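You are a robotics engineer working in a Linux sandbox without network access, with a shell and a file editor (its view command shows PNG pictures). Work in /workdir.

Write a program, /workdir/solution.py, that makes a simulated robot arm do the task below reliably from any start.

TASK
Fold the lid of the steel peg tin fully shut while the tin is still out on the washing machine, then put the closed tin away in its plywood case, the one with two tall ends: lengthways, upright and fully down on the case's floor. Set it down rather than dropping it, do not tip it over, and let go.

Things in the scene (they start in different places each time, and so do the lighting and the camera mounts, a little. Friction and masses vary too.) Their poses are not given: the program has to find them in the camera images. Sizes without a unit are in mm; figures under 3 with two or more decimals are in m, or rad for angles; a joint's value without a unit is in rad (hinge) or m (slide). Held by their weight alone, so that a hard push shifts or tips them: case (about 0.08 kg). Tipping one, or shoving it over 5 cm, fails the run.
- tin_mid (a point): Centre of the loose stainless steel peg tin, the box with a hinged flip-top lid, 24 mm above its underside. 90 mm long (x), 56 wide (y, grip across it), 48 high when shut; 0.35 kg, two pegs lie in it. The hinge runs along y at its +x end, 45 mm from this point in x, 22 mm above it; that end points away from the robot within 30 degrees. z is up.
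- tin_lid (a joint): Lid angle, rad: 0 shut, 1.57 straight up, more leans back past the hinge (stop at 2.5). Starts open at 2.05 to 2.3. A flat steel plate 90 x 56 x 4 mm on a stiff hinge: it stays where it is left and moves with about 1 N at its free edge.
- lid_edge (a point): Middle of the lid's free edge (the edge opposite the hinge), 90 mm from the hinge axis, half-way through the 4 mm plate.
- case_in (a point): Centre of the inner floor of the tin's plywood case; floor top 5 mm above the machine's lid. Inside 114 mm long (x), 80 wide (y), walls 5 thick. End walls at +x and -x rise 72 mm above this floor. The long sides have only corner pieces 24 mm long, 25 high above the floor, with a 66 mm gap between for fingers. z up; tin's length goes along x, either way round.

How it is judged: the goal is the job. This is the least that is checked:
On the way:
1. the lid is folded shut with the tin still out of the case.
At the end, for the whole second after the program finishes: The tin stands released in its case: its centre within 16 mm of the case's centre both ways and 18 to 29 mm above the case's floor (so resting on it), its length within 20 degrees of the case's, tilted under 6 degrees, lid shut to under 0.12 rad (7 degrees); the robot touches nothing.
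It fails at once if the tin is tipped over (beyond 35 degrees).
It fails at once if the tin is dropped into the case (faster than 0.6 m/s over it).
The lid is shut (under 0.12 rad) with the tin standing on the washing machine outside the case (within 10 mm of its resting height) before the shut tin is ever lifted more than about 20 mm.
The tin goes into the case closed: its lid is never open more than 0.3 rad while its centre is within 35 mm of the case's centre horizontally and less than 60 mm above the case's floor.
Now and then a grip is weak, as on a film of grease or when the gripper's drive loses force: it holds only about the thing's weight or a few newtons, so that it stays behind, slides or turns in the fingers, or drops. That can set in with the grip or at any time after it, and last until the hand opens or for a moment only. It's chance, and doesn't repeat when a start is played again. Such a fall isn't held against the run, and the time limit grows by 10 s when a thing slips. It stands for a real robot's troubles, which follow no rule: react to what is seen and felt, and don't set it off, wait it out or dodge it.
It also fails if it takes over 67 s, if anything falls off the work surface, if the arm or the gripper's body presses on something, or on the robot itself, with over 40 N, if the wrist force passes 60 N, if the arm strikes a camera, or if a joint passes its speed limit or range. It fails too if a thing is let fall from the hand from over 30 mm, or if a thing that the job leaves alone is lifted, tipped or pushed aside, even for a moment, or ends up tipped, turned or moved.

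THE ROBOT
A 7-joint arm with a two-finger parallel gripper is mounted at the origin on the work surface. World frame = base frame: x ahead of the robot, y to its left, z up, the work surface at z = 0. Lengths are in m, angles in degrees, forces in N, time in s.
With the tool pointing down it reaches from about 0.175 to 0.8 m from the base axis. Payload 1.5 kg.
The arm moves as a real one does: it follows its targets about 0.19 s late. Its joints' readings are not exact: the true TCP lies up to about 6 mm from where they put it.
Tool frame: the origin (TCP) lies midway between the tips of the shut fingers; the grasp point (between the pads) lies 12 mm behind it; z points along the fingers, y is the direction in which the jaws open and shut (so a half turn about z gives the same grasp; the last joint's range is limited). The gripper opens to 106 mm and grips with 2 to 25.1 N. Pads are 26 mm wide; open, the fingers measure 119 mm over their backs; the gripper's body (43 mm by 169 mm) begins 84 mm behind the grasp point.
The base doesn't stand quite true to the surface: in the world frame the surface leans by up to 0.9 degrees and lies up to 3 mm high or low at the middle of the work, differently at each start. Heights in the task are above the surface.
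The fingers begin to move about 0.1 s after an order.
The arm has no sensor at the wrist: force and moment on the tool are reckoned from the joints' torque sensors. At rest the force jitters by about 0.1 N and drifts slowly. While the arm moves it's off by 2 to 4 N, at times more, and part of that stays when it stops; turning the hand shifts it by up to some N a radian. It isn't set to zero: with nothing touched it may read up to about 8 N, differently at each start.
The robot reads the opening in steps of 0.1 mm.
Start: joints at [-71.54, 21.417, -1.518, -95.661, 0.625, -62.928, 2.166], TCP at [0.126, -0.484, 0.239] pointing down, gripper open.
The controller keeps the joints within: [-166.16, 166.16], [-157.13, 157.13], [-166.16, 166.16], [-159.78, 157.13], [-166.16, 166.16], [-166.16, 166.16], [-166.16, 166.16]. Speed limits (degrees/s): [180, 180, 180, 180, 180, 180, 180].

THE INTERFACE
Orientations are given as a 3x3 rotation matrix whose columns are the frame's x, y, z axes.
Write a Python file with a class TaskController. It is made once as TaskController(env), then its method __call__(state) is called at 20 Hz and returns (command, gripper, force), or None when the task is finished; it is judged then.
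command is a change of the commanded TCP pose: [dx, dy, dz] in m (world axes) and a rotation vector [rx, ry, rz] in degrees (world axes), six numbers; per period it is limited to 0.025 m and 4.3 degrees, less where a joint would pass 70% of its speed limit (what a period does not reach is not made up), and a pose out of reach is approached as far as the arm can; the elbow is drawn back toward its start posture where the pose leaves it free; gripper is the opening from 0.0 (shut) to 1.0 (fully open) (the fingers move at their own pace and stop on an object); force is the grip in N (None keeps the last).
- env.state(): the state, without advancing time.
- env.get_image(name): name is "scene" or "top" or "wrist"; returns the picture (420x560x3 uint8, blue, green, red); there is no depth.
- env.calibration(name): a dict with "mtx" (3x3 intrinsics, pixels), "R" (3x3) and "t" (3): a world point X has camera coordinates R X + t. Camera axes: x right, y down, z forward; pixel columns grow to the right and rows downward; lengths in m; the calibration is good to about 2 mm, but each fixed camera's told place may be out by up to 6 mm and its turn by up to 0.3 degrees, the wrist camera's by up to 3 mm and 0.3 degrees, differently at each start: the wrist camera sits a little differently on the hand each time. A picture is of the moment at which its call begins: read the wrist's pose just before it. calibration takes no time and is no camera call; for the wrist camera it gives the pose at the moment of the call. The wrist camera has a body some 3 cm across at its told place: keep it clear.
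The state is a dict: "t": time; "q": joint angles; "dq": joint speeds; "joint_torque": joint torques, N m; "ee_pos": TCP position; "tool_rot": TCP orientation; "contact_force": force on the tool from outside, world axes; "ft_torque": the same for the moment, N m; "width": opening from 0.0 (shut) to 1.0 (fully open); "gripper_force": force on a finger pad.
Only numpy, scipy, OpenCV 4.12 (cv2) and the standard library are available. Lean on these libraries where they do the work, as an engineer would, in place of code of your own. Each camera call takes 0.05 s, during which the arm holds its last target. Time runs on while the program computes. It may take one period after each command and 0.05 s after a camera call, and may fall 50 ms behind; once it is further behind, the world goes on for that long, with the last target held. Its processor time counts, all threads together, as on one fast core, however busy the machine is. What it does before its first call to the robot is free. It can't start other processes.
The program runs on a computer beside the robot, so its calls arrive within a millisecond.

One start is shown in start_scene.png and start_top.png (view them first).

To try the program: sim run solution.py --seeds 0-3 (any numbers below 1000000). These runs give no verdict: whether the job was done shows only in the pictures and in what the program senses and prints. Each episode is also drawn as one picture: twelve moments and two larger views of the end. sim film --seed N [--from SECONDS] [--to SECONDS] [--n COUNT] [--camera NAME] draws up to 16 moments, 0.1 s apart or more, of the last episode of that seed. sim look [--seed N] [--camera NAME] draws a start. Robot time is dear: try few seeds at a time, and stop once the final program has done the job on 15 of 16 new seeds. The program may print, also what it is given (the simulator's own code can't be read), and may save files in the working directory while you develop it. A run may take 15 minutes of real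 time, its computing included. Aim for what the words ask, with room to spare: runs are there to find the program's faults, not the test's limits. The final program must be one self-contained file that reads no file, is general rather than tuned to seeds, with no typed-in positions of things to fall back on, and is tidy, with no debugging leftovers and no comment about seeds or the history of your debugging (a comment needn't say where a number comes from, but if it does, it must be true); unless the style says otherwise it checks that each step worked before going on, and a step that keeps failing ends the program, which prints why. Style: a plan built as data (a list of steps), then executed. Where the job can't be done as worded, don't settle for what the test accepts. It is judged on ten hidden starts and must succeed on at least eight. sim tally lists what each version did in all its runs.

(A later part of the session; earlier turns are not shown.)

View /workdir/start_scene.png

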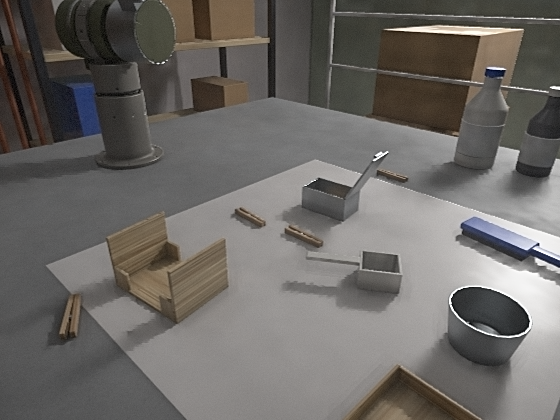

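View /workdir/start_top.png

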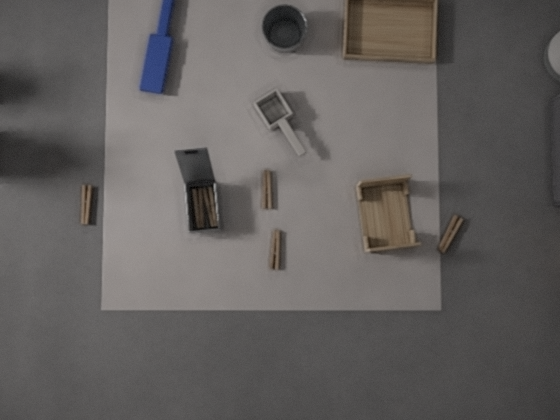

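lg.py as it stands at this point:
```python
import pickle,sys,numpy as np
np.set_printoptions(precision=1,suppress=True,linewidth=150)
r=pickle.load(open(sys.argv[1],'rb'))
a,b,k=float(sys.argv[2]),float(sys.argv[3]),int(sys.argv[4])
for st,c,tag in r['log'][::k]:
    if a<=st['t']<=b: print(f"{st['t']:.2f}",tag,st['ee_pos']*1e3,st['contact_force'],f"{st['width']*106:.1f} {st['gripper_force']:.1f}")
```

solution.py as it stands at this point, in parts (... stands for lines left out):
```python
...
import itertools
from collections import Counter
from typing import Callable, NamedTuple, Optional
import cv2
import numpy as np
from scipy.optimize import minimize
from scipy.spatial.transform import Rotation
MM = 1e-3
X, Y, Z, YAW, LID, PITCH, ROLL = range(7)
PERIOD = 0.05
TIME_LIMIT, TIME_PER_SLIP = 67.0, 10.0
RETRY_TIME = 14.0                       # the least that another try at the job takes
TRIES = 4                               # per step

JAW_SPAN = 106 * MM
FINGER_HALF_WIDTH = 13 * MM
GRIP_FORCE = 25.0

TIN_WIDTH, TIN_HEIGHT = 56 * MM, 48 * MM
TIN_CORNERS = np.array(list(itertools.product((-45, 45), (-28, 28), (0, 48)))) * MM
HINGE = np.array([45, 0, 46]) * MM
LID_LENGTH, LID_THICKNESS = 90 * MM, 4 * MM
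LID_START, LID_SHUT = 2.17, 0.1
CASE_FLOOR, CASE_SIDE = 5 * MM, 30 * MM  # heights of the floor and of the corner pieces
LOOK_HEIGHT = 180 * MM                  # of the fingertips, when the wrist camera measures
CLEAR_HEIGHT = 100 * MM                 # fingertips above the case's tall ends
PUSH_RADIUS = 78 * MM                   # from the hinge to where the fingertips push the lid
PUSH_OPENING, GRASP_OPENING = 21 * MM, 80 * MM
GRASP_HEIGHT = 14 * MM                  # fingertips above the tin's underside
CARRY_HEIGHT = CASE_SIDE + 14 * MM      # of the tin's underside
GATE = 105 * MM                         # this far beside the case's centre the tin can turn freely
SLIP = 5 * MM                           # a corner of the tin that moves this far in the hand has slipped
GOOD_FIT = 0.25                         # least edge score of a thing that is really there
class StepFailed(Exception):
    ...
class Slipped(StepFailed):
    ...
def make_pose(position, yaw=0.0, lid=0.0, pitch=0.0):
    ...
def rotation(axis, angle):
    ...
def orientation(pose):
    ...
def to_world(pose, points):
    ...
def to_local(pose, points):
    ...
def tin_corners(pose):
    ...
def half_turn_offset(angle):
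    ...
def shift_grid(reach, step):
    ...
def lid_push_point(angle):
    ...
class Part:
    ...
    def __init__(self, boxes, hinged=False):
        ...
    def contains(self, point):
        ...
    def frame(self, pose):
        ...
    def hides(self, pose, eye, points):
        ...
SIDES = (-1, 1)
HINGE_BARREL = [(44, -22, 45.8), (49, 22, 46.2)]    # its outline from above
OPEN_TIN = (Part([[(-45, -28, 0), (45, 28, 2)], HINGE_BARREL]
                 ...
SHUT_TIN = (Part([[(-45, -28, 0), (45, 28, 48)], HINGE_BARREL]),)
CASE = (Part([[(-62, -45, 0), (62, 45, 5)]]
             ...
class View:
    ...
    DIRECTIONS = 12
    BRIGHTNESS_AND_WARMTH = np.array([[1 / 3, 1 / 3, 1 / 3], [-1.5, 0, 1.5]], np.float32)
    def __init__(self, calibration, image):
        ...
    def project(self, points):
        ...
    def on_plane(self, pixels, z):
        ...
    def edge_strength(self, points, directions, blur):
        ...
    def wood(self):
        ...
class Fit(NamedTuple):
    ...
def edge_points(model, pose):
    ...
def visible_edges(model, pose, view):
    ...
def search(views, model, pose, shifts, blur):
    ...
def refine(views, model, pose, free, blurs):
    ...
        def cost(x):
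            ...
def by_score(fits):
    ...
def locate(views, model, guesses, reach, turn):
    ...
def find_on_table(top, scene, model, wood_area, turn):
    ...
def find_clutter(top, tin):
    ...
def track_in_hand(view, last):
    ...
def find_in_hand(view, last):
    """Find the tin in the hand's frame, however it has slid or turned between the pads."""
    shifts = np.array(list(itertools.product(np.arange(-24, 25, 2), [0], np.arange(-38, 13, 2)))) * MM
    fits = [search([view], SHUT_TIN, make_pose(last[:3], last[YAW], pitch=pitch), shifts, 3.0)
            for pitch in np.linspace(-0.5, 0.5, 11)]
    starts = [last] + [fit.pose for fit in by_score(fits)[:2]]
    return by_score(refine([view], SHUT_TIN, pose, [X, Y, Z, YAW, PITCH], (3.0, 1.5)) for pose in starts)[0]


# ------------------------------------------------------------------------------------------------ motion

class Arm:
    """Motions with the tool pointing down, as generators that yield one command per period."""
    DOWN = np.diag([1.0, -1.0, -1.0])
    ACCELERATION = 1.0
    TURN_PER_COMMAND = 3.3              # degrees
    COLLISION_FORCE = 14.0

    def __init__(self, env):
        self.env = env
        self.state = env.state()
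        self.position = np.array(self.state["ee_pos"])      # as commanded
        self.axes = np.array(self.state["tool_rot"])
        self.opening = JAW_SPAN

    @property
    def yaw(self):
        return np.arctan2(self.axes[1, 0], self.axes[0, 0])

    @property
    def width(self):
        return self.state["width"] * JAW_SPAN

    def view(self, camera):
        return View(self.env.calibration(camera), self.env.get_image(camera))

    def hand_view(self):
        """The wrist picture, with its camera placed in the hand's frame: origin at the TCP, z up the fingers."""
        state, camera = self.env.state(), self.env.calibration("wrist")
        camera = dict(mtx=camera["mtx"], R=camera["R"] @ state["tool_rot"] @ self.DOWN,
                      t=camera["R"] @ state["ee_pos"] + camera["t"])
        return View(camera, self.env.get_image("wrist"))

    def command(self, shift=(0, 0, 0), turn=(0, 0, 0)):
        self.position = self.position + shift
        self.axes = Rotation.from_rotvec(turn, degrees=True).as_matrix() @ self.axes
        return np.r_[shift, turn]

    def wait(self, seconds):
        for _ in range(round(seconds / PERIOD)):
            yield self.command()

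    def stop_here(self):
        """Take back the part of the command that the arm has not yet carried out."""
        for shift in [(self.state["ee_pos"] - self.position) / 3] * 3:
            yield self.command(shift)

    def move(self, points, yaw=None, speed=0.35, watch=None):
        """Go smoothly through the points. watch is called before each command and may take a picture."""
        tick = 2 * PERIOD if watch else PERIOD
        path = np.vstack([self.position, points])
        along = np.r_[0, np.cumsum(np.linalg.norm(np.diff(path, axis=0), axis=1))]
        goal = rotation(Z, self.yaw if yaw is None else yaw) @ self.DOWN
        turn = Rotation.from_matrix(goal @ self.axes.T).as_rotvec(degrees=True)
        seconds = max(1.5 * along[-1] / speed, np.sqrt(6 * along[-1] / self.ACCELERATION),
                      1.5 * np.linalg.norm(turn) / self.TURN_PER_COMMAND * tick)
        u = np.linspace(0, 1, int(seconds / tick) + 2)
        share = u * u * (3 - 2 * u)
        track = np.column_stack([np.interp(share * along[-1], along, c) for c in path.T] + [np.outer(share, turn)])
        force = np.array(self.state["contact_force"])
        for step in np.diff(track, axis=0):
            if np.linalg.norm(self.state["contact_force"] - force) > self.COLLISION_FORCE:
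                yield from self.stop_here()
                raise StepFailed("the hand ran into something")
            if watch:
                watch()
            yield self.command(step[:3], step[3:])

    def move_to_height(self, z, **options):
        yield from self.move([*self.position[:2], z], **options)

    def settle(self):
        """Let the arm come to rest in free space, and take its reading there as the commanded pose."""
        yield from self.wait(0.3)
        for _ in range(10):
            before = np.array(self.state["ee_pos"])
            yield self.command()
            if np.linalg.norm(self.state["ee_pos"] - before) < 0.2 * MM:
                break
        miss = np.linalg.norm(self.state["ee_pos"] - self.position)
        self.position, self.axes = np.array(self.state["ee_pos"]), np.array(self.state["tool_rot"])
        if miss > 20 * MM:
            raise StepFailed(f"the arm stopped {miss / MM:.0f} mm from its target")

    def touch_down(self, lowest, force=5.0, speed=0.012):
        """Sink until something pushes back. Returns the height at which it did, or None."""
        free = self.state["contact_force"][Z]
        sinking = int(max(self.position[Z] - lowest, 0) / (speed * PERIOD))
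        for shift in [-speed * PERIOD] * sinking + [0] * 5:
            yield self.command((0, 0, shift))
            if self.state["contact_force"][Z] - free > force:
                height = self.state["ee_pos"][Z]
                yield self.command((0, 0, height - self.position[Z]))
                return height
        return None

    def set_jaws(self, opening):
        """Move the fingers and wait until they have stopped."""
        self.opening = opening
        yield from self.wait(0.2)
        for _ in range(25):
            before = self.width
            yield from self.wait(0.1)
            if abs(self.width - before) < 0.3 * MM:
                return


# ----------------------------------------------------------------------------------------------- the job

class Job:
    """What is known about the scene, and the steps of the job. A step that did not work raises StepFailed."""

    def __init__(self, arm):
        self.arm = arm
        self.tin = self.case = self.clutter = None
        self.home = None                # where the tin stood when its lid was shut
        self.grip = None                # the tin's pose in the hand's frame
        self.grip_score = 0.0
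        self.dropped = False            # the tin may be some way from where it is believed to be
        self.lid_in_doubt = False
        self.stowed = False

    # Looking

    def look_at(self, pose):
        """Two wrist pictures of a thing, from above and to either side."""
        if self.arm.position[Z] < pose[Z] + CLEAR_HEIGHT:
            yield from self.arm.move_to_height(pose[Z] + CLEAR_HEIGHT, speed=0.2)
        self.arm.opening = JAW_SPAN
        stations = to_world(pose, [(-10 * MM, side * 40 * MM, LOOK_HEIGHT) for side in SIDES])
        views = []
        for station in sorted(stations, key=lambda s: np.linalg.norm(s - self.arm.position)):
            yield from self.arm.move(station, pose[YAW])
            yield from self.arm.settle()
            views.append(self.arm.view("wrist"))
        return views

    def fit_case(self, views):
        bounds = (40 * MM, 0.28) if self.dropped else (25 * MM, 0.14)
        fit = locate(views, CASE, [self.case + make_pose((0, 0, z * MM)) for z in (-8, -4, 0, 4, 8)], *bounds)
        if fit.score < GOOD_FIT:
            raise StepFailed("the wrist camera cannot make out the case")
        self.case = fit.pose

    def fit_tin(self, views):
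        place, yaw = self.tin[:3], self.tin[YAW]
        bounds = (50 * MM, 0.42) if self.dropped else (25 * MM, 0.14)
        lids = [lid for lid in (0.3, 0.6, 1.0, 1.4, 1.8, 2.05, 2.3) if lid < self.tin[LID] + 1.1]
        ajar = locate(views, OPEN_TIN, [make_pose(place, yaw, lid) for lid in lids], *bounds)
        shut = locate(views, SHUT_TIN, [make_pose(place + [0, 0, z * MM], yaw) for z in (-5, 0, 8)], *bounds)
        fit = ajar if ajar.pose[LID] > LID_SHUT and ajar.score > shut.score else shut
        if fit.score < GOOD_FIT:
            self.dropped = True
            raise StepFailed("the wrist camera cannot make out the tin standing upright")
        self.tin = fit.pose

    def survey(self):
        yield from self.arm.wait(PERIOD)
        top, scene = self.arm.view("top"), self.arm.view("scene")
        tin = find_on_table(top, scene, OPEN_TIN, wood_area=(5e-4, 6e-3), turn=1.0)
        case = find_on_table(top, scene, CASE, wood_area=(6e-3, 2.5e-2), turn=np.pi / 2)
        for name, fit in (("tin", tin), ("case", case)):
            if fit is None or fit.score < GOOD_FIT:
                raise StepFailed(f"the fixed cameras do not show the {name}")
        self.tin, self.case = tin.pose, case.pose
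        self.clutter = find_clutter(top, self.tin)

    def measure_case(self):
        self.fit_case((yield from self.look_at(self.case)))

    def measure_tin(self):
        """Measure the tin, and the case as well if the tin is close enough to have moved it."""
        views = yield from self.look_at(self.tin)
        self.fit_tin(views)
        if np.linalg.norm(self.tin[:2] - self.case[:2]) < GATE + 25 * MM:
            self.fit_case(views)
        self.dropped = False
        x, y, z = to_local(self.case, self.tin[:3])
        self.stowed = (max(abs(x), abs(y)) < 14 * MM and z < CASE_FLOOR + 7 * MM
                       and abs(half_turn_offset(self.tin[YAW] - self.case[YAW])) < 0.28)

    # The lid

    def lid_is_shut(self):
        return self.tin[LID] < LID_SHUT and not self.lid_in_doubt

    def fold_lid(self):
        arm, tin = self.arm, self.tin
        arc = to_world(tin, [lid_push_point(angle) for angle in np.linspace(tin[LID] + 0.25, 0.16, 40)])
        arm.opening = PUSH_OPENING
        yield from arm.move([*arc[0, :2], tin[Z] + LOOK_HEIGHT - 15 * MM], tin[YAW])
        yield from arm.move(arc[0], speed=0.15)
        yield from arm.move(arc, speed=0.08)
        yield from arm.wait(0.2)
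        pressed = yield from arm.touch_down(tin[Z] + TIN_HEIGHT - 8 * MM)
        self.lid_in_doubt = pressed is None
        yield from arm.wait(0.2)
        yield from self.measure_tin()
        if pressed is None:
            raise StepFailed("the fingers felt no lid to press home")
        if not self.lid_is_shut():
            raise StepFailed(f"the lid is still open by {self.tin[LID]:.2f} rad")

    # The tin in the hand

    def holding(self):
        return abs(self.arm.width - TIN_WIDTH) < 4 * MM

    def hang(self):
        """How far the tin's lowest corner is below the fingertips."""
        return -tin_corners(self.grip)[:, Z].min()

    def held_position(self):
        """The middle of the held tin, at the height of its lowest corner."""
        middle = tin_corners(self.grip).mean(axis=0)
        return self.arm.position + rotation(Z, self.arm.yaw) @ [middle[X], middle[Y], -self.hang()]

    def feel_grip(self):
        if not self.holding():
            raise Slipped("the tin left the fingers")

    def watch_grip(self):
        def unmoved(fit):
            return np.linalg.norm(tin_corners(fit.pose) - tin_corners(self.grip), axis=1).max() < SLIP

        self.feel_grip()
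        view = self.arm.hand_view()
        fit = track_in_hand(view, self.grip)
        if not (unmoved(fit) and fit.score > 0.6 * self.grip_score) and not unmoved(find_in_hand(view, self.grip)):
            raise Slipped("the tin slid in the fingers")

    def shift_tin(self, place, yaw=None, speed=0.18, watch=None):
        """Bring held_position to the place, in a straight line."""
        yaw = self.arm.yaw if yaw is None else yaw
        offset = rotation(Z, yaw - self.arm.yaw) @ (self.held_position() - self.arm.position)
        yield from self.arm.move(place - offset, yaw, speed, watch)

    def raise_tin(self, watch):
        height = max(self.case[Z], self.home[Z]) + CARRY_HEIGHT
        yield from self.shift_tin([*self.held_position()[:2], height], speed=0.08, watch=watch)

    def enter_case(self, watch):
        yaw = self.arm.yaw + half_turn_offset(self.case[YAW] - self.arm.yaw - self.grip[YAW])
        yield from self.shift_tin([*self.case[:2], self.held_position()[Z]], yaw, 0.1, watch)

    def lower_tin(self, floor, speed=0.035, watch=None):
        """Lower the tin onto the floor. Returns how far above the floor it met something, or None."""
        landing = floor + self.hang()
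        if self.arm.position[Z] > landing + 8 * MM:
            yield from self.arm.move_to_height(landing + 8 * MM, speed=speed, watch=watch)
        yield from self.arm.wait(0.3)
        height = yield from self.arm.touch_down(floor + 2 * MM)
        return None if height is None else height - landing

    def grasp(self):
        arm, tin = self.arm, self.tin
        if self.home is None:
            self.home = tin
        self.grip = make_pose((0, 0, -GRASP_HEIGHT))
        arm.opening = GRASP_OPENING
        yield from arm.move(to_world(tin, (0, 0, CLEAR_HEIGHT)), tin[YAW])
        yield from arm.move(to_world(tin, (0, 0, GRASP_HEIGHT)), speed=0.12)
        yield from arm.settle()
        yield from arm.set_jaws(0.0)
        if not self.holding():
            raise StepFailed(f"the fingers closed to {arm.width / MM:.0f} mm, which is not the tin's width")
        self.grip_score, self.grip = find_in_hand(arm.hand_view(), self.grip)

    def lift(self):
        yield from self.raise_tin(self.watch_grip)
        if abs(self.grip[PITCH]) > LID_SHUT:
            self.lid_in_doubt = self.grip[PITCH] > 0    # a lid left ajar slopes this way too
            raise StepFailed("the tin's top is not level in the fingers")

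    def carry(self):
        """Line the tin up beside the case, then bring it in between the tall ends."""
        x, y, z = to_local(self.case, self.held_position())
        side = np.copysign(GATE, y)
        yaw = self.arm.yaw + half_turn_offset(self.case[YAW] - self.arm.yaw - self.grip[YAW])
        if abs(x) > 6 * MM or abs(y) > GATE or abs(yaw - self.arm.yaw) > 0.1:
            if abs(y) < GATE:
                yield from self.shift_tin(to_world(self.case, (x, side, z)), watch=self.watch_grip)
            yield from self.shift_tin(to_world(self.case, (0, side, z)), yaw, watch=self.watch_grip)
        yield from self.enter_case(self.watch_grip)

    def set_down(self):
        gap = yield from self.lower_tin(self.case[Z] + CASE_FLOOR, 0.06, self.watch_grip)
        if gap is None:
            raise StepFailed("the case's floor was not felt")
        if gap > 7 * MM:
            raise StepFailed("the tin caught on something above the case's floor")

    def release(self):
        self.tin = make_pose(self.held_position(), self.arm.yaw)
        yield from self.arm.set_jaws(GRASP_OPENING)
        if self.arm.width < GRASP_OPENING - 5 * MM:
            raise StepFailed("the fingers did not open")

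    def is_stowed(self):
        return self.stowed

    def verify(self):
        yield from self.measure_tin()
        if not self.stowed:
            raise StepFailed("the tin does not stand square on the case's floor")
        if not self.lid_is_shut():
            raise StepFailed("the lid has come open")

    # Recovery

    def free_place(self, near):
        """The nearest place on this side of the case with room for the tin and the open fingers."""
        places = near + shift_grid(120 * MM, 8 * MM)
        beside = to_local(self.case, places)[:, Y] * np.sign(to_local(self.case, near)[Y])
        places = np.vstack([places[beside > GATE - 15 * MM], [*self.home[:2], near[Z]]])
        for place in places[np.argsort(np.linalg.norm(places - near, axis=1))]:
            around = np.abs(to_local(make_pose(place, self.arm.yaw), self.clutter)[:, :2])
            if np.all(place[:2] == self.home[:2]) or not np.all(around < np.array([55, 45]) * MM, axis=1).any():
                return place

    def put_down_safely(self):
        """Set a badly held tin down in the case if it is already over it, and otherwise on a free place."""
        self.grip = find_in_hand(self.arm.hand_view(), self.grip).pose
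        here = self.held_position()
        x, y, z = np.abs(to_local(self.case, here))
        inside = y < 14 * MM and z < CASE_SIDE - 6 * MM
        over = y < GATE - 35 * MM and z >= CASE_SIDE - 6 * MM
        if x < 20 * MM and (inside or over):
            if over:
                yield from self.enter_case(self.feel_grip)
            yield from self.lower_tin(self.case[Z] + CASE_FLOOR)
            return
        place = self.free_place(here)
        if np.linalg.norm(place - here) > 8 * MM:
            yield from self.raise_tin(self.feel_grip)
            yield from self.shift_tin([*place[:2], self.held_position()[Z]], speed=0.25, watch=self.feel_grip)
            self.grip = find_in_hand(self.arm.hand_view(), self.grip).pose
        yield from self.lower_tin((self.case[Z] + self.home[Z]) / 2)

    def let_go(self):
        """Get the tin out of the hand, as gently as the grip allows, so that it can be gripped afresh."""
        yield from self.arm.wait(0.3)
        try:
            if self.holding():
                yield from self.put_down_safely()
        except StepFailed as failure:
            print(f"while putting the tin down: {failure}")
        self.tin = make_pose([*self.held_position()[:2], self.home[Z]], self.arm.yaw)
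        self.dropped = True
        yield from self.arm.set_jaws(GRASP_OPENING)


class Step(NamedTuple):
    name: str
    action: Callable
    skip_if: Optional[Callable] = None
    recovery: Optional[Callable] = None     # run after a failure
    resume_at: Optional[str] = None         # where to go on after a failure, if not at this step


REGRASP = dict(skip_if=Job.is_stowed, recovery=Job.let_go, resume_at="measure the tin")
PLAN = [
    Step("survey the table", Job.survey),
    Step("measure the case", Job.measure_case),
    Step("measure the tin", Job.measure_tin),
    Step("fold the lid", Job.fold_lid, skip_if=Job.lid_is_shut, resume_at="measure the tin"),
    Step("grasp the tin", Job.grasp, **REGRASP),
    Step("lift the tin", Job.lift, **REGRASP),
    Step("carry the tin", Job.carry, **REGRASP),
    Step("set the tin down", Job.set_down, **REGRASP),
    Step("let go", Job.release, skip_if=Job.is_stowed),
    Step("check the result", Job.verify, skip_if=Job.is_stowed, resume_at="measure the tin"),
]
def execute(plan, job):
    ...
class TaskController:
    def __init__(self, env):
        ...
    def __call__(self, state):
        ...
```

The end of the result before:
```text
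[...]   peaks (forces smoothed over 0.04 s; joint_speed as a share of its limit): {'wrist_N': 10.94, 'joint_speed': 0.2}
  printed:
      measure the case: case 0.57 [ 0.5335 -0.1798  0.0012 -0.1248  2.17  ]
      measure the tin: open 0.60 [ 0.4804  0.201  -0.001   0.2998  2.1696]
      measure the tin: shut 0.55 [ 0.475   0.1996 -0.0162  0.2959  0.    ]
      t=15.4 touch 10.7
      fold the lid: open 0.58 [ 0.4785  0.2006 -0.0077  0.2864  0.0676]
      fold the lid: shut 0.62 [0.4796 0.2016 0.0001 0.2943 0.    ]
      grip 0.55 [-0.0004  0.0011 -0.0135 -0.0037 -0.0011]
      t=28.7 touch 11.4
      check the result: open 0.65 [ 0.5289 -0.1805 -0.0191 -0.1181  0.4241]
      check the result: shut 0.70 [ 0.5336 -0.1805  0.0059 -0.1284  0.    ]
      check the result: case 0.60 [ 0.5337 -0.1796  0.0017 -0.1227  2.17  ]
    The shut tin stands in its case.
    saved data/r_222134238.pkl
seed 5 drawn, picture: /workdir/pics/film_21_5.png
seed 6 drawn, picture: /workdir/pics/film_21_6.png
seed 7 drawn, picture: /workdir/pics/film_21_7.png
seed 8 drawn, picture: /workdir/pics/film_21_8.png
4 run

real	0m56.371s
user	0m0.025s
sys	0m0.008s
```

```bash
cd /workdir; cat > t9.py <<'E'
import solution as V,dbg,pickle,numpy as np,cv2,glob,sys
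np.set_printoptions(precision=4,suppress=True,linewidth=150)
def hv(c,im,st): return V.View(dict(mtx=c['mtx'],R=c['R']@st['tool_rot']@V.Arm.DOWN,t=c['R']@st['ee_pos']+c['t']),im)
r=pickle.load(open(sys.argv[1],'rb'));ims=[]
for n,c,im,st,tag in r['views']:
    if n=='wrist' and float(sys.argv[2])<st['t']<float(sys.argv[3]):
        v=hv(c,im,st);F=V.find_in_hand(v,V.make_pose((-.001,-.001,-.011)));print(round(st['t'],2),round(F.score,3),F.pose[[0,1,2,3,5]])
        G=V.by_score(V.refine([v],V.SHUT_TIN,V.make_pose((-.001,-.001,z)),[0,1,2,3,5],(3.,1.5)) for z in np.arange(-.04,-.005,.003))[0];print('     ',round(G.score,3),G.pose[[0,1,2,3,5]])
        ims.append(dbg.overlay(V,V.SHUT_TIN,F.pose,v,140,2))
cv2.imwrite('m.png',dbg.grid(ims[-6:],3))
E
python3 t9.py data/r_222137040.pkl 22.5 29; python3 lg.py data/r_222137040.pkl 22 30.5 2
```

View /workdir/m.png

```text
23.07 0.571 [-0.0013 -0.0012 -0.011   0.0005  0.009 ]
      0.566 [-0.002  -0.0015 -0.0115  0.0015  0.0168]
23.2 0.572 [-0.0015 -0.0013 -0.0111 -0.0025  0.0099]
      0.575 [-0.001  -0.0012 -0.0106 -0.003   0.0038]
23.3 0.567 [-0.0024 -0.0013 -0.0117 -0.0063  0.0209]
      0.572 [-0.0009 -0.0012 -0.0106 -0.0028  0.003 ]
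23.4 0.568 [-0.0017 -0.0013 -0.0112 -0.0011  0.0118]
      0.567 [-0.002  -0.0013 -0.0112 -0.0032  0.0176]
23.5 0.568 [-0.0024 -0.0013 -0.0121 -0.006   0.0196]
      0.572 [-0.0007 -0.001  -0.0107 -0.0047 -0.0016]
23.6 0.559 [-0.0026 -0.0013 -0.0157 -0.0064  0.0167]
      0.559 [-0.0023 -0.0013 -0.0154 -0.0056  0.0144]
23.7 0.564 [-0.0003 -0.0009 -0.0197 -0.0043 -0.0074]
      0.565 [-0.0007 -0.001  -0.0201 -0.0022 -0.0019]
24.1 0.543 [-0.0006 -0.0011 -0.0218 -0.0039 -0.0046]
      0.542 [-0.0006 -0.0011 -0.0218 -0.0036 -0.0051]
24.96 0.545 [-0.0007 -0.0013 -0.0223 -0.0015 -0.006 ]
      0.545 [-0.0007 -0.0013 -0.0224 -0.0013 -0.0059]
22.07 grasp the tin [ 464.1 -180.1   35.3] [-0.9 -5.   0.2] 80.0 0.0
22.18 grasp the tin [ 464.  -180.2   25. ] [-1.2 -4.3 -0.7] 80.0 0.0
22.27 grasp the tin [ 463.9 -180.2   16.4] [-0.9 -3.9 -0.5] 80.0 0.0
22.38 grasp the tin [ 463.8 -180.2   10.3] [-0.7 -4.4  0.3] 80.0 0.0
22.48 grasp the tin [ 463.8 -180.3    7.3] [-1.1 -4.9  0.2] 80.0 0.0
22.57 grasp the tin [ 464.1 -180.3    6.5] [-1.3 -4.9  0.2] 80.0 0.0
22.68 grasp the tin [ 464.2 -180.3    6.2] [-1.4 -4.5  0.5] 80.0 0.0
22.77 grasp the tin [ 464.2 -180.2    6. ] [-1.4 -4.6  0.3] 80.0 0.0
22.88 grasp the tin [ 464.1 -180.2    5.8] [-1.5 -4.6  0.3] 66.2 0.0
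22.98 grasp the tin [ 464.2 -179.9    5.8] [-1.2 -4.8  1.2] 56.0 25.0
23.07 lift the tin [ 464.2 -180.     5.8] [-1.3 -4.4  0.7] 56.0 25.0
23.40 lift the tin [ 464.1 -180.2    5.8] [-1.  -4.5  1. ] 56.0 25.0
23.60 lift the tin [ 461.6 -179.8    9.7] [-1.6 -5.4 -4.7] 56.0 25.0
23.85 lift the tin [ 463.3 -180.    26.3] [-1.5 -6.5 -4.7] 56.0 25.0
23.95 lift the tin [ 464.2 -180.5   29.8] [-1.3 -5.9 -4.9] 56.0 25.0
24.05 lift the tin [ 463.3 -180.    30.2] [-1.7 -5.8 -5.2] 56.0 25.0
24.26 lift the tin [ 463.6 -180.2   30.7] [-1.6 -6.  -5. ] 56.0 25.0
24.36 lift the tin [ 463.5 -180.1   31.1] [-1.7 -5.9 -5.6] 56.0 25.0
24.46 lift the tin [ 462.9 -179.9   35. ] [-2.  -5.  -5.9] 56.0 25.0
24.56 lift the tin [ 463.3 -180.2   45. ] [-1.6 -5.1 -6.2] 56.0 25.0
24.66 lift the tin [ 464.  -180.4   59.1] [-1.5 -5.2 -5.4] 56.0 25.0
24.76 lift the tin [ 464.3 -180.6   73.8] [-0.7 -5.2 -5.3] 56.0 25.0
24.86 lift the tin [ 464.6 -180.7   86. ] [-0.8 -5.3 -5.1] 56.0 25.0
24.96 lift the tin [ 465.1 -180.8   92.4] [-1.7 -4.6 -5.2] 56.0 25.0
25.21 lift the tin [ 475.6 -181.5   94.7] [-0.5 -5.4 -5. ] 56.0 25.0
25.31 lift the tin [ 475.8 -182.    94.6] [-1.1 -5.7 -4.9] 56.0 25.0
25.41 lift the tin [ 476.6 -181.6   94.5] [-0.9 -5.2 -4.7] 56.0 25.0
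25.51 lift the tin [ 476.4 -181.6   93.8] [-1.1 -5.3 -4.7] 56.0 25.0
25.61 lift the tin [ 477.4 -181.7   92.9] [-1.2 -5.  -4.4] 56.0 25.0
25.71 lift the tin [ 477.8 -182.    91.6] [-1.  -4.9 -4.1] 56.0 25.0
25.81 lift the tin [ 477.6 -182.1   89.7] [-1.7 -5.3 -4.2] 56.0 25.0
25.91 lift the tin [ 477.1 -182.    87.3] [-1.4 -4.9 -4.3] 56.0 25.0
26.01 lift the tin [ 477.1 -182.    84.9] [-0.7 -5.2 -4.7] 56.0 25.0
26.11 lift the tin [ 477.  -182.    82.2] [-1.  -5.  -4.4] 56.0 25.0
26.21 lift the tin [ 476.9 -182.    79.3] [-1.1 -5.  -3.9] 56.0 25.0
26.31 lift the tin [ 476.9 -182.1   76.2] [-1.3 -5.1 -4.6] 56.0 25.0
26.41 lift the tin [ 476.9 -182.1   73.1] [-0.5 -4.6 -4.1] 56.0 25.0
26.51 lift the tin [ 476.9 -182.1   69.8] [-0.9 -4.5 -3.9] 56.0 25.0
26.61 lift the tin [ 476.8 -182.1   66.4] [-0.6 -4.2 -3.8] 56.0 25.0
26.71 lift the tin [ 476.9 -182.1   63. ] [-1.1 -4.3 -3.9] 56.0 25.0
26.81 lift the tin [ 476.9 -182.    59.5] [-1.8 -3.9 -3.9] 56.0 25.0
26.91 lift the tin [ 476.9 -182.    56.1] [-1.5 -3.7 -4. ] 56.0 25.0
27.01 lift the tin [ 476.9 -182.    52.7] [-1.2 -4.1 -4.3] 56.0 25.0
27.11 lift the tin [ 476.9 -182.    49.4] [-0.4 -4.5 -4.1] 56.0 25.0
27.21 lift the tin [ 476.9 -182.    46.2] [-0.8 -4.4 -4.4] 56.0 25.0
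27.31 lift the tin [ 476.9 -182.    43.1] [-1.5 -4.9 -4.2] 56.0 25.0
27.41 lift the tin [ 476.9 -182.    40.2] [-1.7 -4.8 -4. ] 56.0 25.0
27.51 lift the tin [ 476.8 -182.    37.5] [-1.5 -4.9 -4. ] 56.0 25.0
27.61 lift the tin [ 476.9 -182.    35.1] [-1.3 -4.8 -4.5] 56.0 25.0
27.71 lift the tin [ 476.8 -182.    32.9] [-1.6 -4.8 -4.4] 56.0 25.0
27.81 lift the tin [ 476.8 -181.9   31. ] [-1.4 -4.9 -4.6] 56.0 25.0
27.91 lift the tin [ 476.8 -182.    29.5] [-1.7 -5.4 -4.6] 56.0 25.0
28.01 lift the tin [ 476.8 -182.    28.3] [-1.4 -5.1 -4.4] 56.0 25.0
28.11 lift the tin [ 476.8 -182.    27.5] [-1.4 -5.1 -4.4] 56.0 25.0
28.21 lift the tin [ 476.8 -181.9   27.1] [-1.7 -5.  -4.7] 56.0 25.0
28.31 lift the tin [ 476.8 -182.    27. ] [-1.4 -5.  -4.8] 56.0 25.0
28.41 lift the tin [ 476.9 -181.9   26.9] [-1.6 -5.1 -4.6] 56.0 25.0
28.51 lift the tin [ 476.9 -182.    26.8] [-1.6 -5.2 -4.4] 56.0 25.0
28.61 lift the tin [ 476.9 -181.9   25.9] [-1.6 -4.7 -4.2] 56.0 25.0
28.71 lift the tin [ 476.8 -181.9   24.8] [-1.7 -4.6 -4.2] 56.0 25.0
28.81 lift the tin [ 476.8 -181.9   23.6] [-1.7 -5.  -4.2] 56.0 25.0
28.91 lift the tin [ 476.8 -181.9   22.4] [-1.8 -4.8 -4.3] 56.0 25.0
29.01 lift the tin [ 476.8 -181.9   21.3] [-1.8 -4.8 -4.5] 56.0 25.0
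29.11 lift the tin [ 476.8 -182.    20.1] [-1.9 -5.  -4.5] 56.0 25.0
29.21 lift the tin [ 476.8 -182.    18.9] [-1.4 -4.7 -4.3] 56.0 25.0
29.31 lift the tin [ 476.8 -182.    17.7] [-1.6 -4.7 -4.1] 56.0 25.0
29.41 lift the tin [ 476.9 -182.1   17.4] [-2.3 -4.2  4. ] 56.0 25.0
29.51 lift the tin [ 476.9 -182.1   17.4] [-3.5 -3.4  9.7] 56.0 25.0
29.61 lift the tin [ 477.9 -182.5   16.5] [-1.8 -4.9 -0.7] 60.7 0.0
29.71 lift the tin [ 477.6 -182.5   17. ] [-2.  -5.3  0.4] 76.4 0.0
29.81 lift the tin [ 476.4 -182.    16.3] [-3.2 -5.  -0.3] 79.6 0.0
29.91 lift the tin [ 476.9 -182.1   16.6] [-2.5 -5.6  0.2] 79.9 0.0
30.01 measure the tin [ 476.9 -182.2   16.6] [-1.9 -5.9  0.3] 80.0 0.0
30.11 measure the tin [ 476.4 -181.8   16.9] [-2.3 -5.2 -0.2] 80.0 0.0
30.21 measure the tin [ 475.5 -181.6   20.2] [-1.5 -5.7 -1. ] 80.0 0.0
30.31 measure the tin [ 475.3 -181.3   29. ] [-1.4 -4.  -1.4] 80.0 0.0
30.41 measure the tin [ 476.3 -181.6   42.4] [-0.4 -5.  -0.9] 80.0 0.0
```

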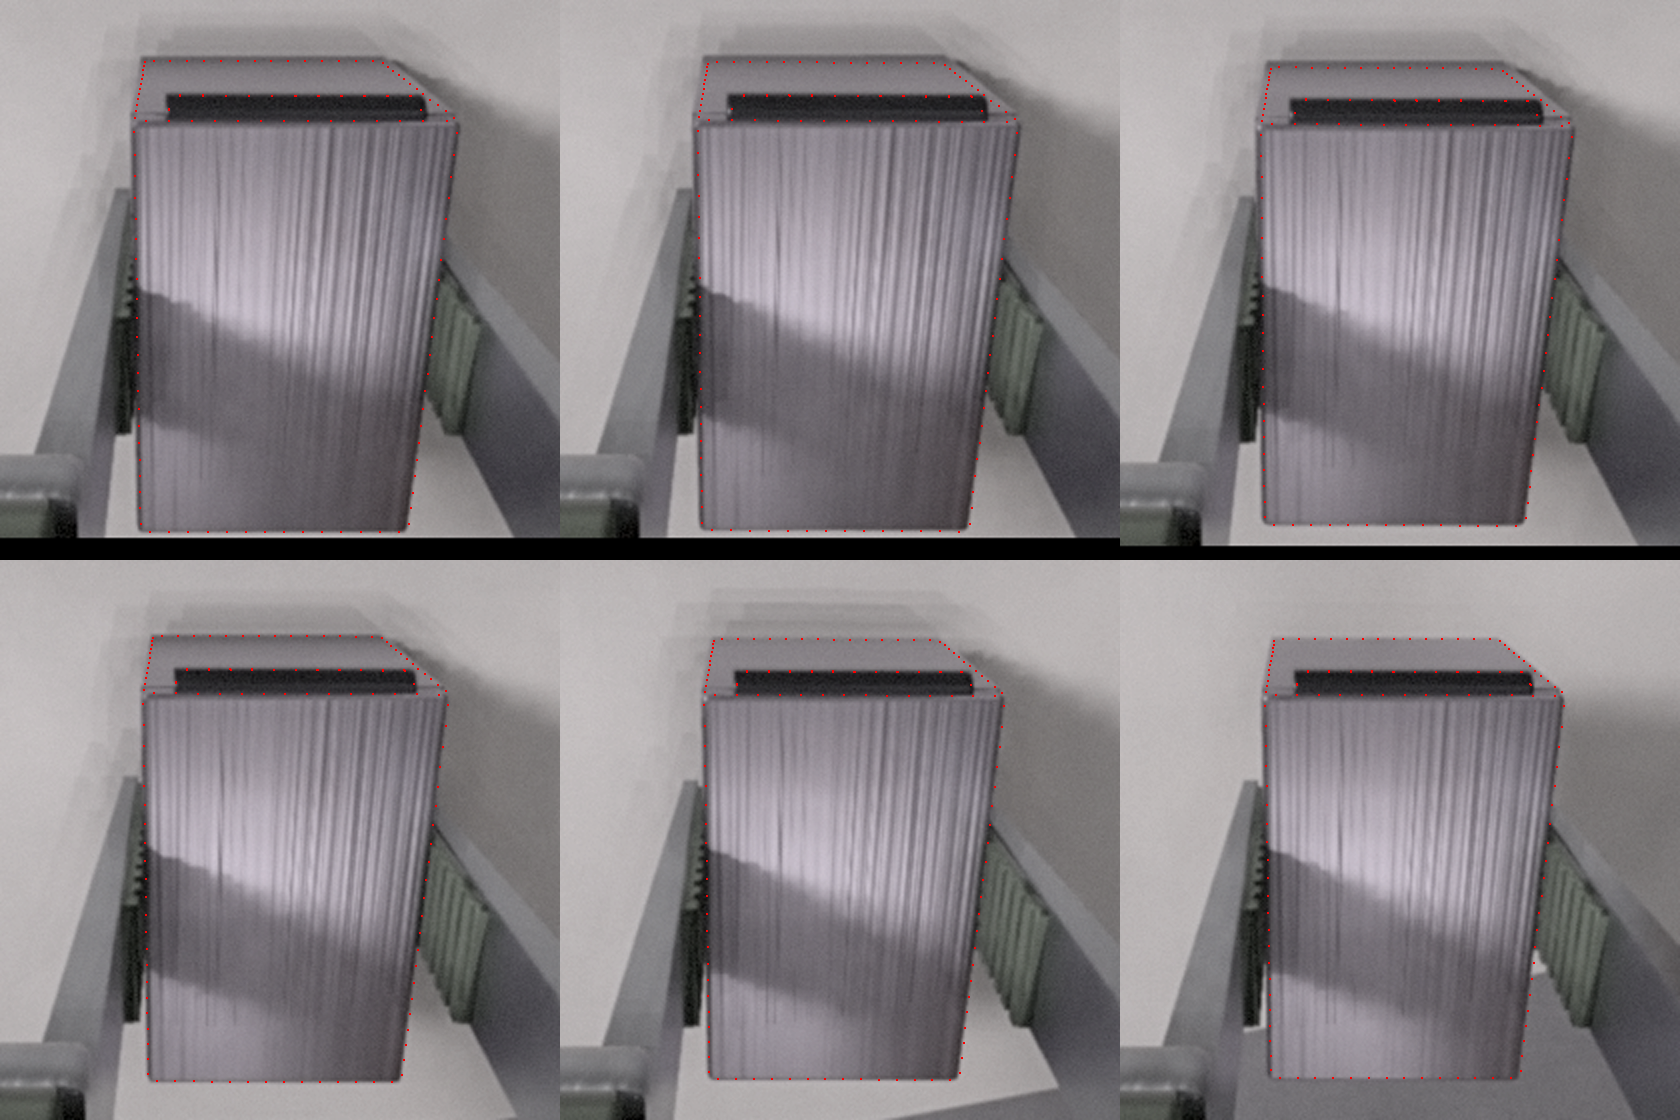

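```bash
cd /workdir; python3 - <<'E'
s=open('solution.py').read()
def rep(a,b):
    global s
    assert s.count(a)==1,a
    s=s.replace(a,b)
rep(s[s.index("    shifts = np.array(list(itertools.product(np.arange(-24"):s.index("# ------------------------------------------------------------------------------------------------ motion")],'''    def between_pads(pose):
        return (PAD_CENTRE - pose[:3]) @ orientation(pose)

    def plausibility(fit):              # its weight draws the tin down, hardly sideways
        return fit.score - 0.004 * abs(between_pads(fit.pose)[X] - between_pads(last)[X]) / MM

    shifts = np.array(list(itertools.product(np.arange(-24, 25, 2), [0], np.arange(-38, 13, 2)))) * MM
    turned = [search([view], SHUT_TIN, make_pose(last[:3], last[YAW], pitch=pitch), shifts, 3.0)
              for pitch in np.linspace(-0.5, 0.5, 11)]
    starts = [last - make_pose((0, 0, sag * MM)) for sag in (0, 7, 14, 21, 28)]
    starts += [fit.pose for fit in sorted(turned, key=plausibility)[-3:]]
    best = max((refine([view], SHUT_TIN, pose, [X, Z, PITCH], (3.0, 1.5)) for pose in starts), key=plausibility)
    return refine([view], SHUT_TIN, best.pose, [X, Y, Z, YAW, PITCH], (1.5,))


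''')
rep("GRIP_FORCE = 25.0\n","PAD_CENTRE = np.array([0, 0, 12]) * MM   # in the hand's frame\nGRIP_FORCE = 25.0\n")
rep(s[s.index("    def fit_tin("):s.index("        if fit.score < GOOD_FIT:\n            self.dropped")],'''    def surface_height(self, place):
        """The height of the machine's lid, interpolated between the tin's first place and the case."""
        to_home, to_case = (np.linalg.norm(place[:2] - known[:2]) for known in (self.home, self.case))
        return (self.home[Z] * to_case + self.case[Z] * to_home) / (to_home + to_case)

    def fit_tin(self, views):
        """A lid just ajar is not told from a shut one here, but by touch and by the close view in the hand."""
        def plausibility(fit):          # the wrong model tends to fit only below the surface
            return fit.score - 0.01 * max((self.surface_height(fit.pose) - fit.pose[Z]) / MM - 4, 0)

        place, yaw = self.tin[:3], self.tin[YAW]
        bounds = (50 * MM, 0.42) if self.dropped else (25 * MM, 0.14)
        if self.home is None:
            guesses = [make_pose(place + [0, 0, z * MM], yaw, lid) for z in (-5, 5) for lid in (2.07, 2.17, 2.27)]
            fit = locate(views, OPEN_TIN, guesses, *bounds)
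        else:
            lids = [lid for lid in (0.3, 0.6, 1.0, 1.4, 1.8, 2.05, 2.3) if lid < self.tin[LID] + 1.1]
            ajar = locate(views, OPEN_TIN, [make_pose(place, yaw, lid) for lid in lids], *bounds)
            shut = locate(views, SHUT_TIN, [make_pose(place + [0, 0, z * MM], yaw) for z in (-4, 2, 8)], *bounds)
            fit = ajar if ajar.pose[LID] > 2 * LID_SHUT and plausibility(ajar) > plausibility(shut) else shut
''')
rep("        self.tin = fit.pose\n","        self.tin = fit.pose\n        if self.home is None:\n            self.home = fit.pose\n")
rep("        if self.home is None:\n            self.home = tin\n","")
rep("# where the tin stood when its lid was shut","# where the tin first stood")
rep('''        if abs(self.grip[PITCH]) > LID_SHUT:
            self.lid_in_doubt = self.grip[PITCH] > 0    # a lid left ajar slopes this way too
            raise StepFailed("the tin's top is not level in the fingers")
''','''        yield from self.arm.wait(0.2)
        self.watch_grip(self.arm.hand_view())
''')
rep('''        self.grip_score, self.grip = find_in_hand(arm.hand_view(), self.grip)
''','''        self.grip_score, self.grip = find_in_hand(arm.hand_view(), self.grip)
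        if abs(self.grip[PITCH]) > LID_SHUT:
            self.lid_in_doubt = self.grip[PITCH] > 0    # a lid left ajar slopes this way too
            raise StepFailed("the tin's top is not level in the fingers")
''')
rep("def feel_grip(self):","def feel_grip(self, _view=None):")
rep("def watch_grip(self):","def watch_grip(self, view):")
rep("        self.feel_grip()\n        view = self.arm.hand_view()\n","        self.feel_grip()\n")
rep("                watch()\n","                watch(self.hand_view())\n")
rep("watch is called before each command and may take a picture.","watch, if given, is shown a hand_view before each command.")
rep("speed=0.035","speed=0.05")
rep("[*place[:2], self.held_position()[Z]], speed=0.25, watch","[*place[:2], self.held_position()[Z]], watch")
rep("self.lower_tin((self.case[Z] + self.home[Z]) / 2)","self.lower_tin(self.surface_height(place))")
rep("        self.tin = make_pose([*self.held_position()[:2], self.home[Z]], self.arm.yaw)\n","        here = self.held_position()\n        self.tin = make_pose([*here[:2], self.surface_height(here)], self.arm.yaw)\n")
open('solution.py','w').write(s)
E
python3 t9.py data/r_222137040.pkl 23.5 29
cat > inject.py <<'E'

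# dev only: make the grip let go of the tin at a chosen place, to exercise the recovery
import fcntl
with open('faults.txt','r+') as _f:
    fcntl.flock(_f,fcntl.LOCK_EX); _L=_f.read().split('\n'); _FAULT=_L[0].split(); _f.seek(0); _f.truncate(); _f.write('\n'.join(_L[1:]))
print('FAULT',_FAULT)
_J=[]; _ji=Job.__init__
def _ji2(s,a): _ji(s,a); _J.append(s)
Job.__init__=_ji2
if _FAULT and _FAULT[0]=='ajar':
    _td3=Arm.touch_down; _n=[0]
    def _td4(s,lowest,**k):
        _n[0]+=1
        if _n[0]==1:
            yield s.command(); return lowest
        return (yield from _td3(s,lowest,**k))
    Arm.touch_down=_td4
    _lp=lid_push_point
    def lid_push_point(a): return _lp(max(a,float(_FAULT[1])) if _n[0]==0 else a)
_B2=TaskController
class TaskController(_B2):
    t0=None; done=False
    def __call__(s,st):
        r=super().__call__(st)
        if r is None or not _FAULT or _FAULT[0]=='ajar': return r
        kind,where,val,dur=_FAULT[0],_FAULT[1],float(_FAULT[2]),float(_FAULT[3])
        if s.t0 is None and _TAG[0]=='carry the tin':
            y=abs(to_local(_J[0].case,st['ee_pos'])[1]) if where=='case' else abs(st['ee_pos'][1])
            if y<val: s.t0=st['t']; print('inject at',round(st['t'],2),st['ee_pos'])
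        if s.t0 is not None and not s.done:
            if st['t']>s.t0+dur or r[1]>0.3: s.done=True
            elif kind=='weak': return r[0],r[1],2.0
            else: return r[0],0.535,2.0
        return r
E
printf 'open world 0.03 0.5\nopen case 0.06 0.3\nweak case 0.09 20\najar 0.2\n' > faults.txt
cat solution.py wrap.py inject.py > devf.py; time sim run devf.py --seeds 9-12
```

```text
23.6 0.561 [-0.001  -0.001  -0.0142 -0.002  -0.0012]
      0.559 [-0.0023 -0.0013 -0.0154 -0.0056  0.0144]
23.7 0.565 [-0.0003 -0.0009 -0.0197 -0.0028 -0.0074]
      0.565 [-0.0007 -0.001  -0.0201 -0.0022 -0.0019]
24.1 0.542 [-0.0006 -0.001  -0.0217 -0.0027 -0.0054]
      0.542 [-0.0006 -0.0011 -0.0218 -0.0036 -0.0051]
24.96 0.544 [-0.0005 -0.0012 -0.0222 -0.0013 -0.0083]
      0.545 [-0.0007 -0.0013 -0.0224 -0.0013 -0.0059]
seed 9: ran (36.63 s, 4.93 s of it while the program computed)
  peaks (forces smoothed over 0.04 s; joint_speed as a share of its limit): {'wrist_N': 12.32, 'joint_speed': 0.2}
  printed:
    FAULT ['open', 'case', '0.06', '0.3']
      measure the case: case 0.49 [ 0.5261  0.1437 -0.0006  0.4223  2.17  ]
      measure the tin: open 0.56 [ 0.525  -0.1389  0.0008  0.2898  2.1429]
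      t=16.6 touch 9.2
      fold the lid: open 0.55 [ 0.523  -0.1391  0.0007  0.2788 -0.0163]
      fold the lid: shut 0.59 [ 0.5229 -0.1391  0.0001  0.2784  0.    ]
      grip 0.51 [-0.0009 -0.0012 -0.0135  0.0021  0.0048]
    inject at 26.84 [0.548  0.0966 0.0582]
      inhand 0.49 [-0.0014 -0.0004 -0.0287 -0.0124  0.0024]
    27.7 s, set the tin down: the tin slid in the fingers
      inhand 0.51 [-0.0009 -0.0004 -0.0284 -0.0116 -0.0034]
      t=29.6 touch 29.7
      measure the tin: open 0.50 [0.5223 0.1387 0.0003 0.4206 0.0739]
      measure the tin: shut 0.51 [0.5226 0.139  0.0042 0.4235 0.    ]
      measure the tin: case 0.48 [ 0.526   0.1435 -0.0003  0.4253  2.17  ]
    The shut tin stands in its case.
    saved data/r_222268437.pkl
seed 10: stopped at 62.73 s: the program stopped with an error, or used up its computing time (62.73 s, 7.68 s of it while the program computed)
  peaks (forces smoothed over 0.04 s; joint_speed as a share of its limit): {'wrist_N': 11.61, 'joint_speed': 0.41}
  printed:
    Traceback (most recent call last):
      File "/workdir/devf.py", line 807, in __call__
        r=super().__call__(st)
      File "/workdir/devf.py", line 758, in __call__
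        if r is None: s.dump()
                      ~~~~~~^^
      File "/workdir/devf.py", line 762, in dump
        pickle.dump(s.rec, open(f, 'wb')); print('saved', f)
        ~~~~~~~~~~~^^^^^^^^^^^^^^^^^^^^^^
    OSError: [Errno 27] File too large
    FAULT ['weak', 'case', '0.09', '20']
      measure the case: case 0.53 [ 0.5041 -0.1996  0.0005  0.3507  2.17  ]
      measure the tin: open 0.63 [ 0.5302  0.1413 -0.0005 -0.35    2.3128]
      t=15.6 touch 13.1
      fold the lid: open 0.61 [ 0.5275  0.1419 -0.0079 -0.3497  0.0661]
      fold the lid: shut 0.63 [ 0.5287  0.1423  0.0007 -0.3468  0.    ]
      grip 0.52 [-0.004   0.001  -0.0163 -0.0019  0.0454]
    inject at 25.76 [ 0.4762 -0.1157  0.0623]
      inhand 0.53 [-0.0057  0.0015 -0.033  -0.0011  0.1074]
    26.1 s, carry the tin: the tin slid in the fingers
      inhand 0.52 [-0.0088  0.0013 -0.0396 -0.0002  0.1278]
      inhand 0.50 [-0.0341  0.0046 -0.1807 -0.0855  0.1133]
      t=31.7 touch 49.1
      measure the tin: open 0.56 [ 0.4622 -0.0766 -0.002   0.5364  0.0169]
      measure the tin: shut 0.59 [ 0.462  -0.0769 -0.0013  0.534   0.    ]
      measure the tin: case 0.49 [ 0.5054 -0.1989  0.0012  0.3535  2.17  ]
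      grip 0.53 [-0.0033  0.0011 -0.0157 -0.0015  0.0443]
      inhand 0.54 [ 0.0003  0.0018 -0.0126  0.002   0.002 ]
    42.2 s, carry the tin: the tin slid in the fingers
      inhand 0.54 [ 0.0001  0.0017 -0.0128  0.0031  0.0042]
      t=45.3 touch 9.9
      measure the tin: open 0.56 [ 0.4716 -0.0993 -0.0041  0.3456  0.0505]
      measure the tin: shut 0.60 [ 0.4717 -0.0991 -0.0004  0.3497  0.    ]
      measure the tin: case 0.46 [ 0.5055 -0.1988  0.0005  0.3508  2.17  ]
      grip 0.56 [-0.0007  0.0017 -0.0144  0.0011  0.0072]
      t=59.1 touch 10.8
      check the result: open 0.59 [ 0.51   -0.1973  0.0031  0.3437  0.163 ]
      check the result: shut 0.65 [ 0.5057 -0.1993  0.0029  0.3502  0.    ]
      check the result: case 0.54 [ 0.504  -0.1999  0.0006  0.3523  2.17  ]
    The shut tin stands in its case.
seed 11: ran (46.27 s, 8.12 s of it while the program computed)
  peaks (forces smoothed over 0.04 s; joint_speed as a share of its limit): {'wrist_N': 10.04, 'joint_speed': 0.21}
  printed:
    FAULT ['open', 'world', '0.03', '0.5']
      measure the case: case 0.55 [ 0.474  -0.1372 -0.0021 -0.3618  2.17  ]
      measure the tin: open 0.59 [ 0.4636  0.1612 -0.0042 -0.4608  2.169 ]
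      t=14.8 touch 10.2
      fold the lid: open 0.59 [ 0.4542  0.165  -0.011  -0.4576  0.0379]
      fold the lid: shut 0.61 [ 0.4544  0.1647 -0.0083 -0.4571  0.    ]
      grip 0.51 [ 0.     -0.0012 -0.0112 -0.0001  0.0019]
    inject at 23.73 [0.4954 0.0156 0.0532]
      inhand 0.46 [-0.0119 -0.0006 -0.0308 -0.0069  0.164 ]
    23.9 s, carry the tin: the tin slid in the fingers
      inhand 0.47 [-0.0103 -0.0033 -0.0547 -0.0155  0.1265]
    while putting the tin down: the tin left the fingers
      measure the tin: open 0.58 [ 0.5024 -0.0475 -0.0099 -0.3679  0.0265]
      measure the tin: shut 0.60 [ 0.5026 -0.0478 -0.0072 -0.3674  0.    ]
      measure the tin: case 0.51 [ 0.4748 -0.1367 -0.002  -0.3662  2.17  ]
      grip 0.48 [ 0.002  -0.0004 -0.0084 -0.0061 -0.0321]
      inhand 0.56 [-0.0002 -0.0006 -0.0161 -0.0025  0.0163]
    36.5 s, set the tin down: the tin slid in the fingers
      inhand 0.57 [ 0.0003 -0.0006 -0.0159 -0.0008  0.0075]
      t=38.9 touch 14.6
      measure the tin: open 0.57 [ 0.4788 -0.1391  0.0003 -0.371   0.1521]
      measure the tin: shut 0.68 [ 0.4743 -0.1378  0.0008 -0.3726  0.    ]
      measure the tin: case 0.58 [ 0.4735 -0.1375 -0.0021 -0.3626  2.17  ]
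    The shut tin stands in its case.
    saved data/r_222278597.pkl
seed 12: ran (46.46 s, 5.66 s of it while the program computed)
  peaks (forces smoothed over 0.04 s; joint_speed as a share of its limit): {'wrist_N': 14.53, 'joint_speed': 0.27}
  printed:
    FAULT ['ajar', '0.2']
      measure the case: case 0.51 [ 0.4752  0.1994  0.0009 -0.3789  2.17  ]
      measure the tin: open 0.64 [ 0.4952 -0.1933  0.0041 -0.316   2.2205]
      fold the lid: open 0.17 [ 0.4432 -0.1773 -0.0217 -0.2138 -0.3655]
      fold the lid: shut 0.15 [ 0.4424 -0.1784 -0.0227 -0.2653  0.    ]
    18.7 s, fold the lid: the wrist camera cannot make out the tin standing upright
      measure the tin: open 0.36 [ 0.4138 -0.1675 -0.0076 -0.3105  1.5666]
      measure the tin: shut 0.15 [ 0.4482 -0.1794 -0.0123 -0.2559  0.    ]
      t=27.4 touch 18.5
      fold the lid: open 0.57 [ 0.4037 -0.1631  0.0016 -0.3147  0.0009]
      fold the lid: shut 0.62 [ 0.4036 -0.1631  0.0017 -0.3133  0.    ]
      grip 0.51 [ 0.0005  0.     -0.0132 -0.0015 -0.0095]
      t=40.8 touch 11.3
      check the result: open 0.58 [ 0.4807  0.1977  0.0035 -0.3844  0.2066]
      check the result: shut 0.66 [ 0.476   0.1995  0.0055 -0.3801  0.    ]
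      check the result: case 0.49 [ 0.4751  0.1991  0.0015 -0.3799  2.17  ]
    The shut tin stands in its case.
    saved data/r_222263750.pkl
seed 9 drawn, picture: /workdir/pics/film_25_9.png
seed 10 drawn, picture: /workdir/pics/film_25_10.png
seed 11 drawn, picture: /workdir/pics/film_25_11.png
seed 12 drawn, picture: /workdir/pics/film_25_12.png
4 run

real	1m12.583s
user	0m0.022s
sys	0m0.009s
```

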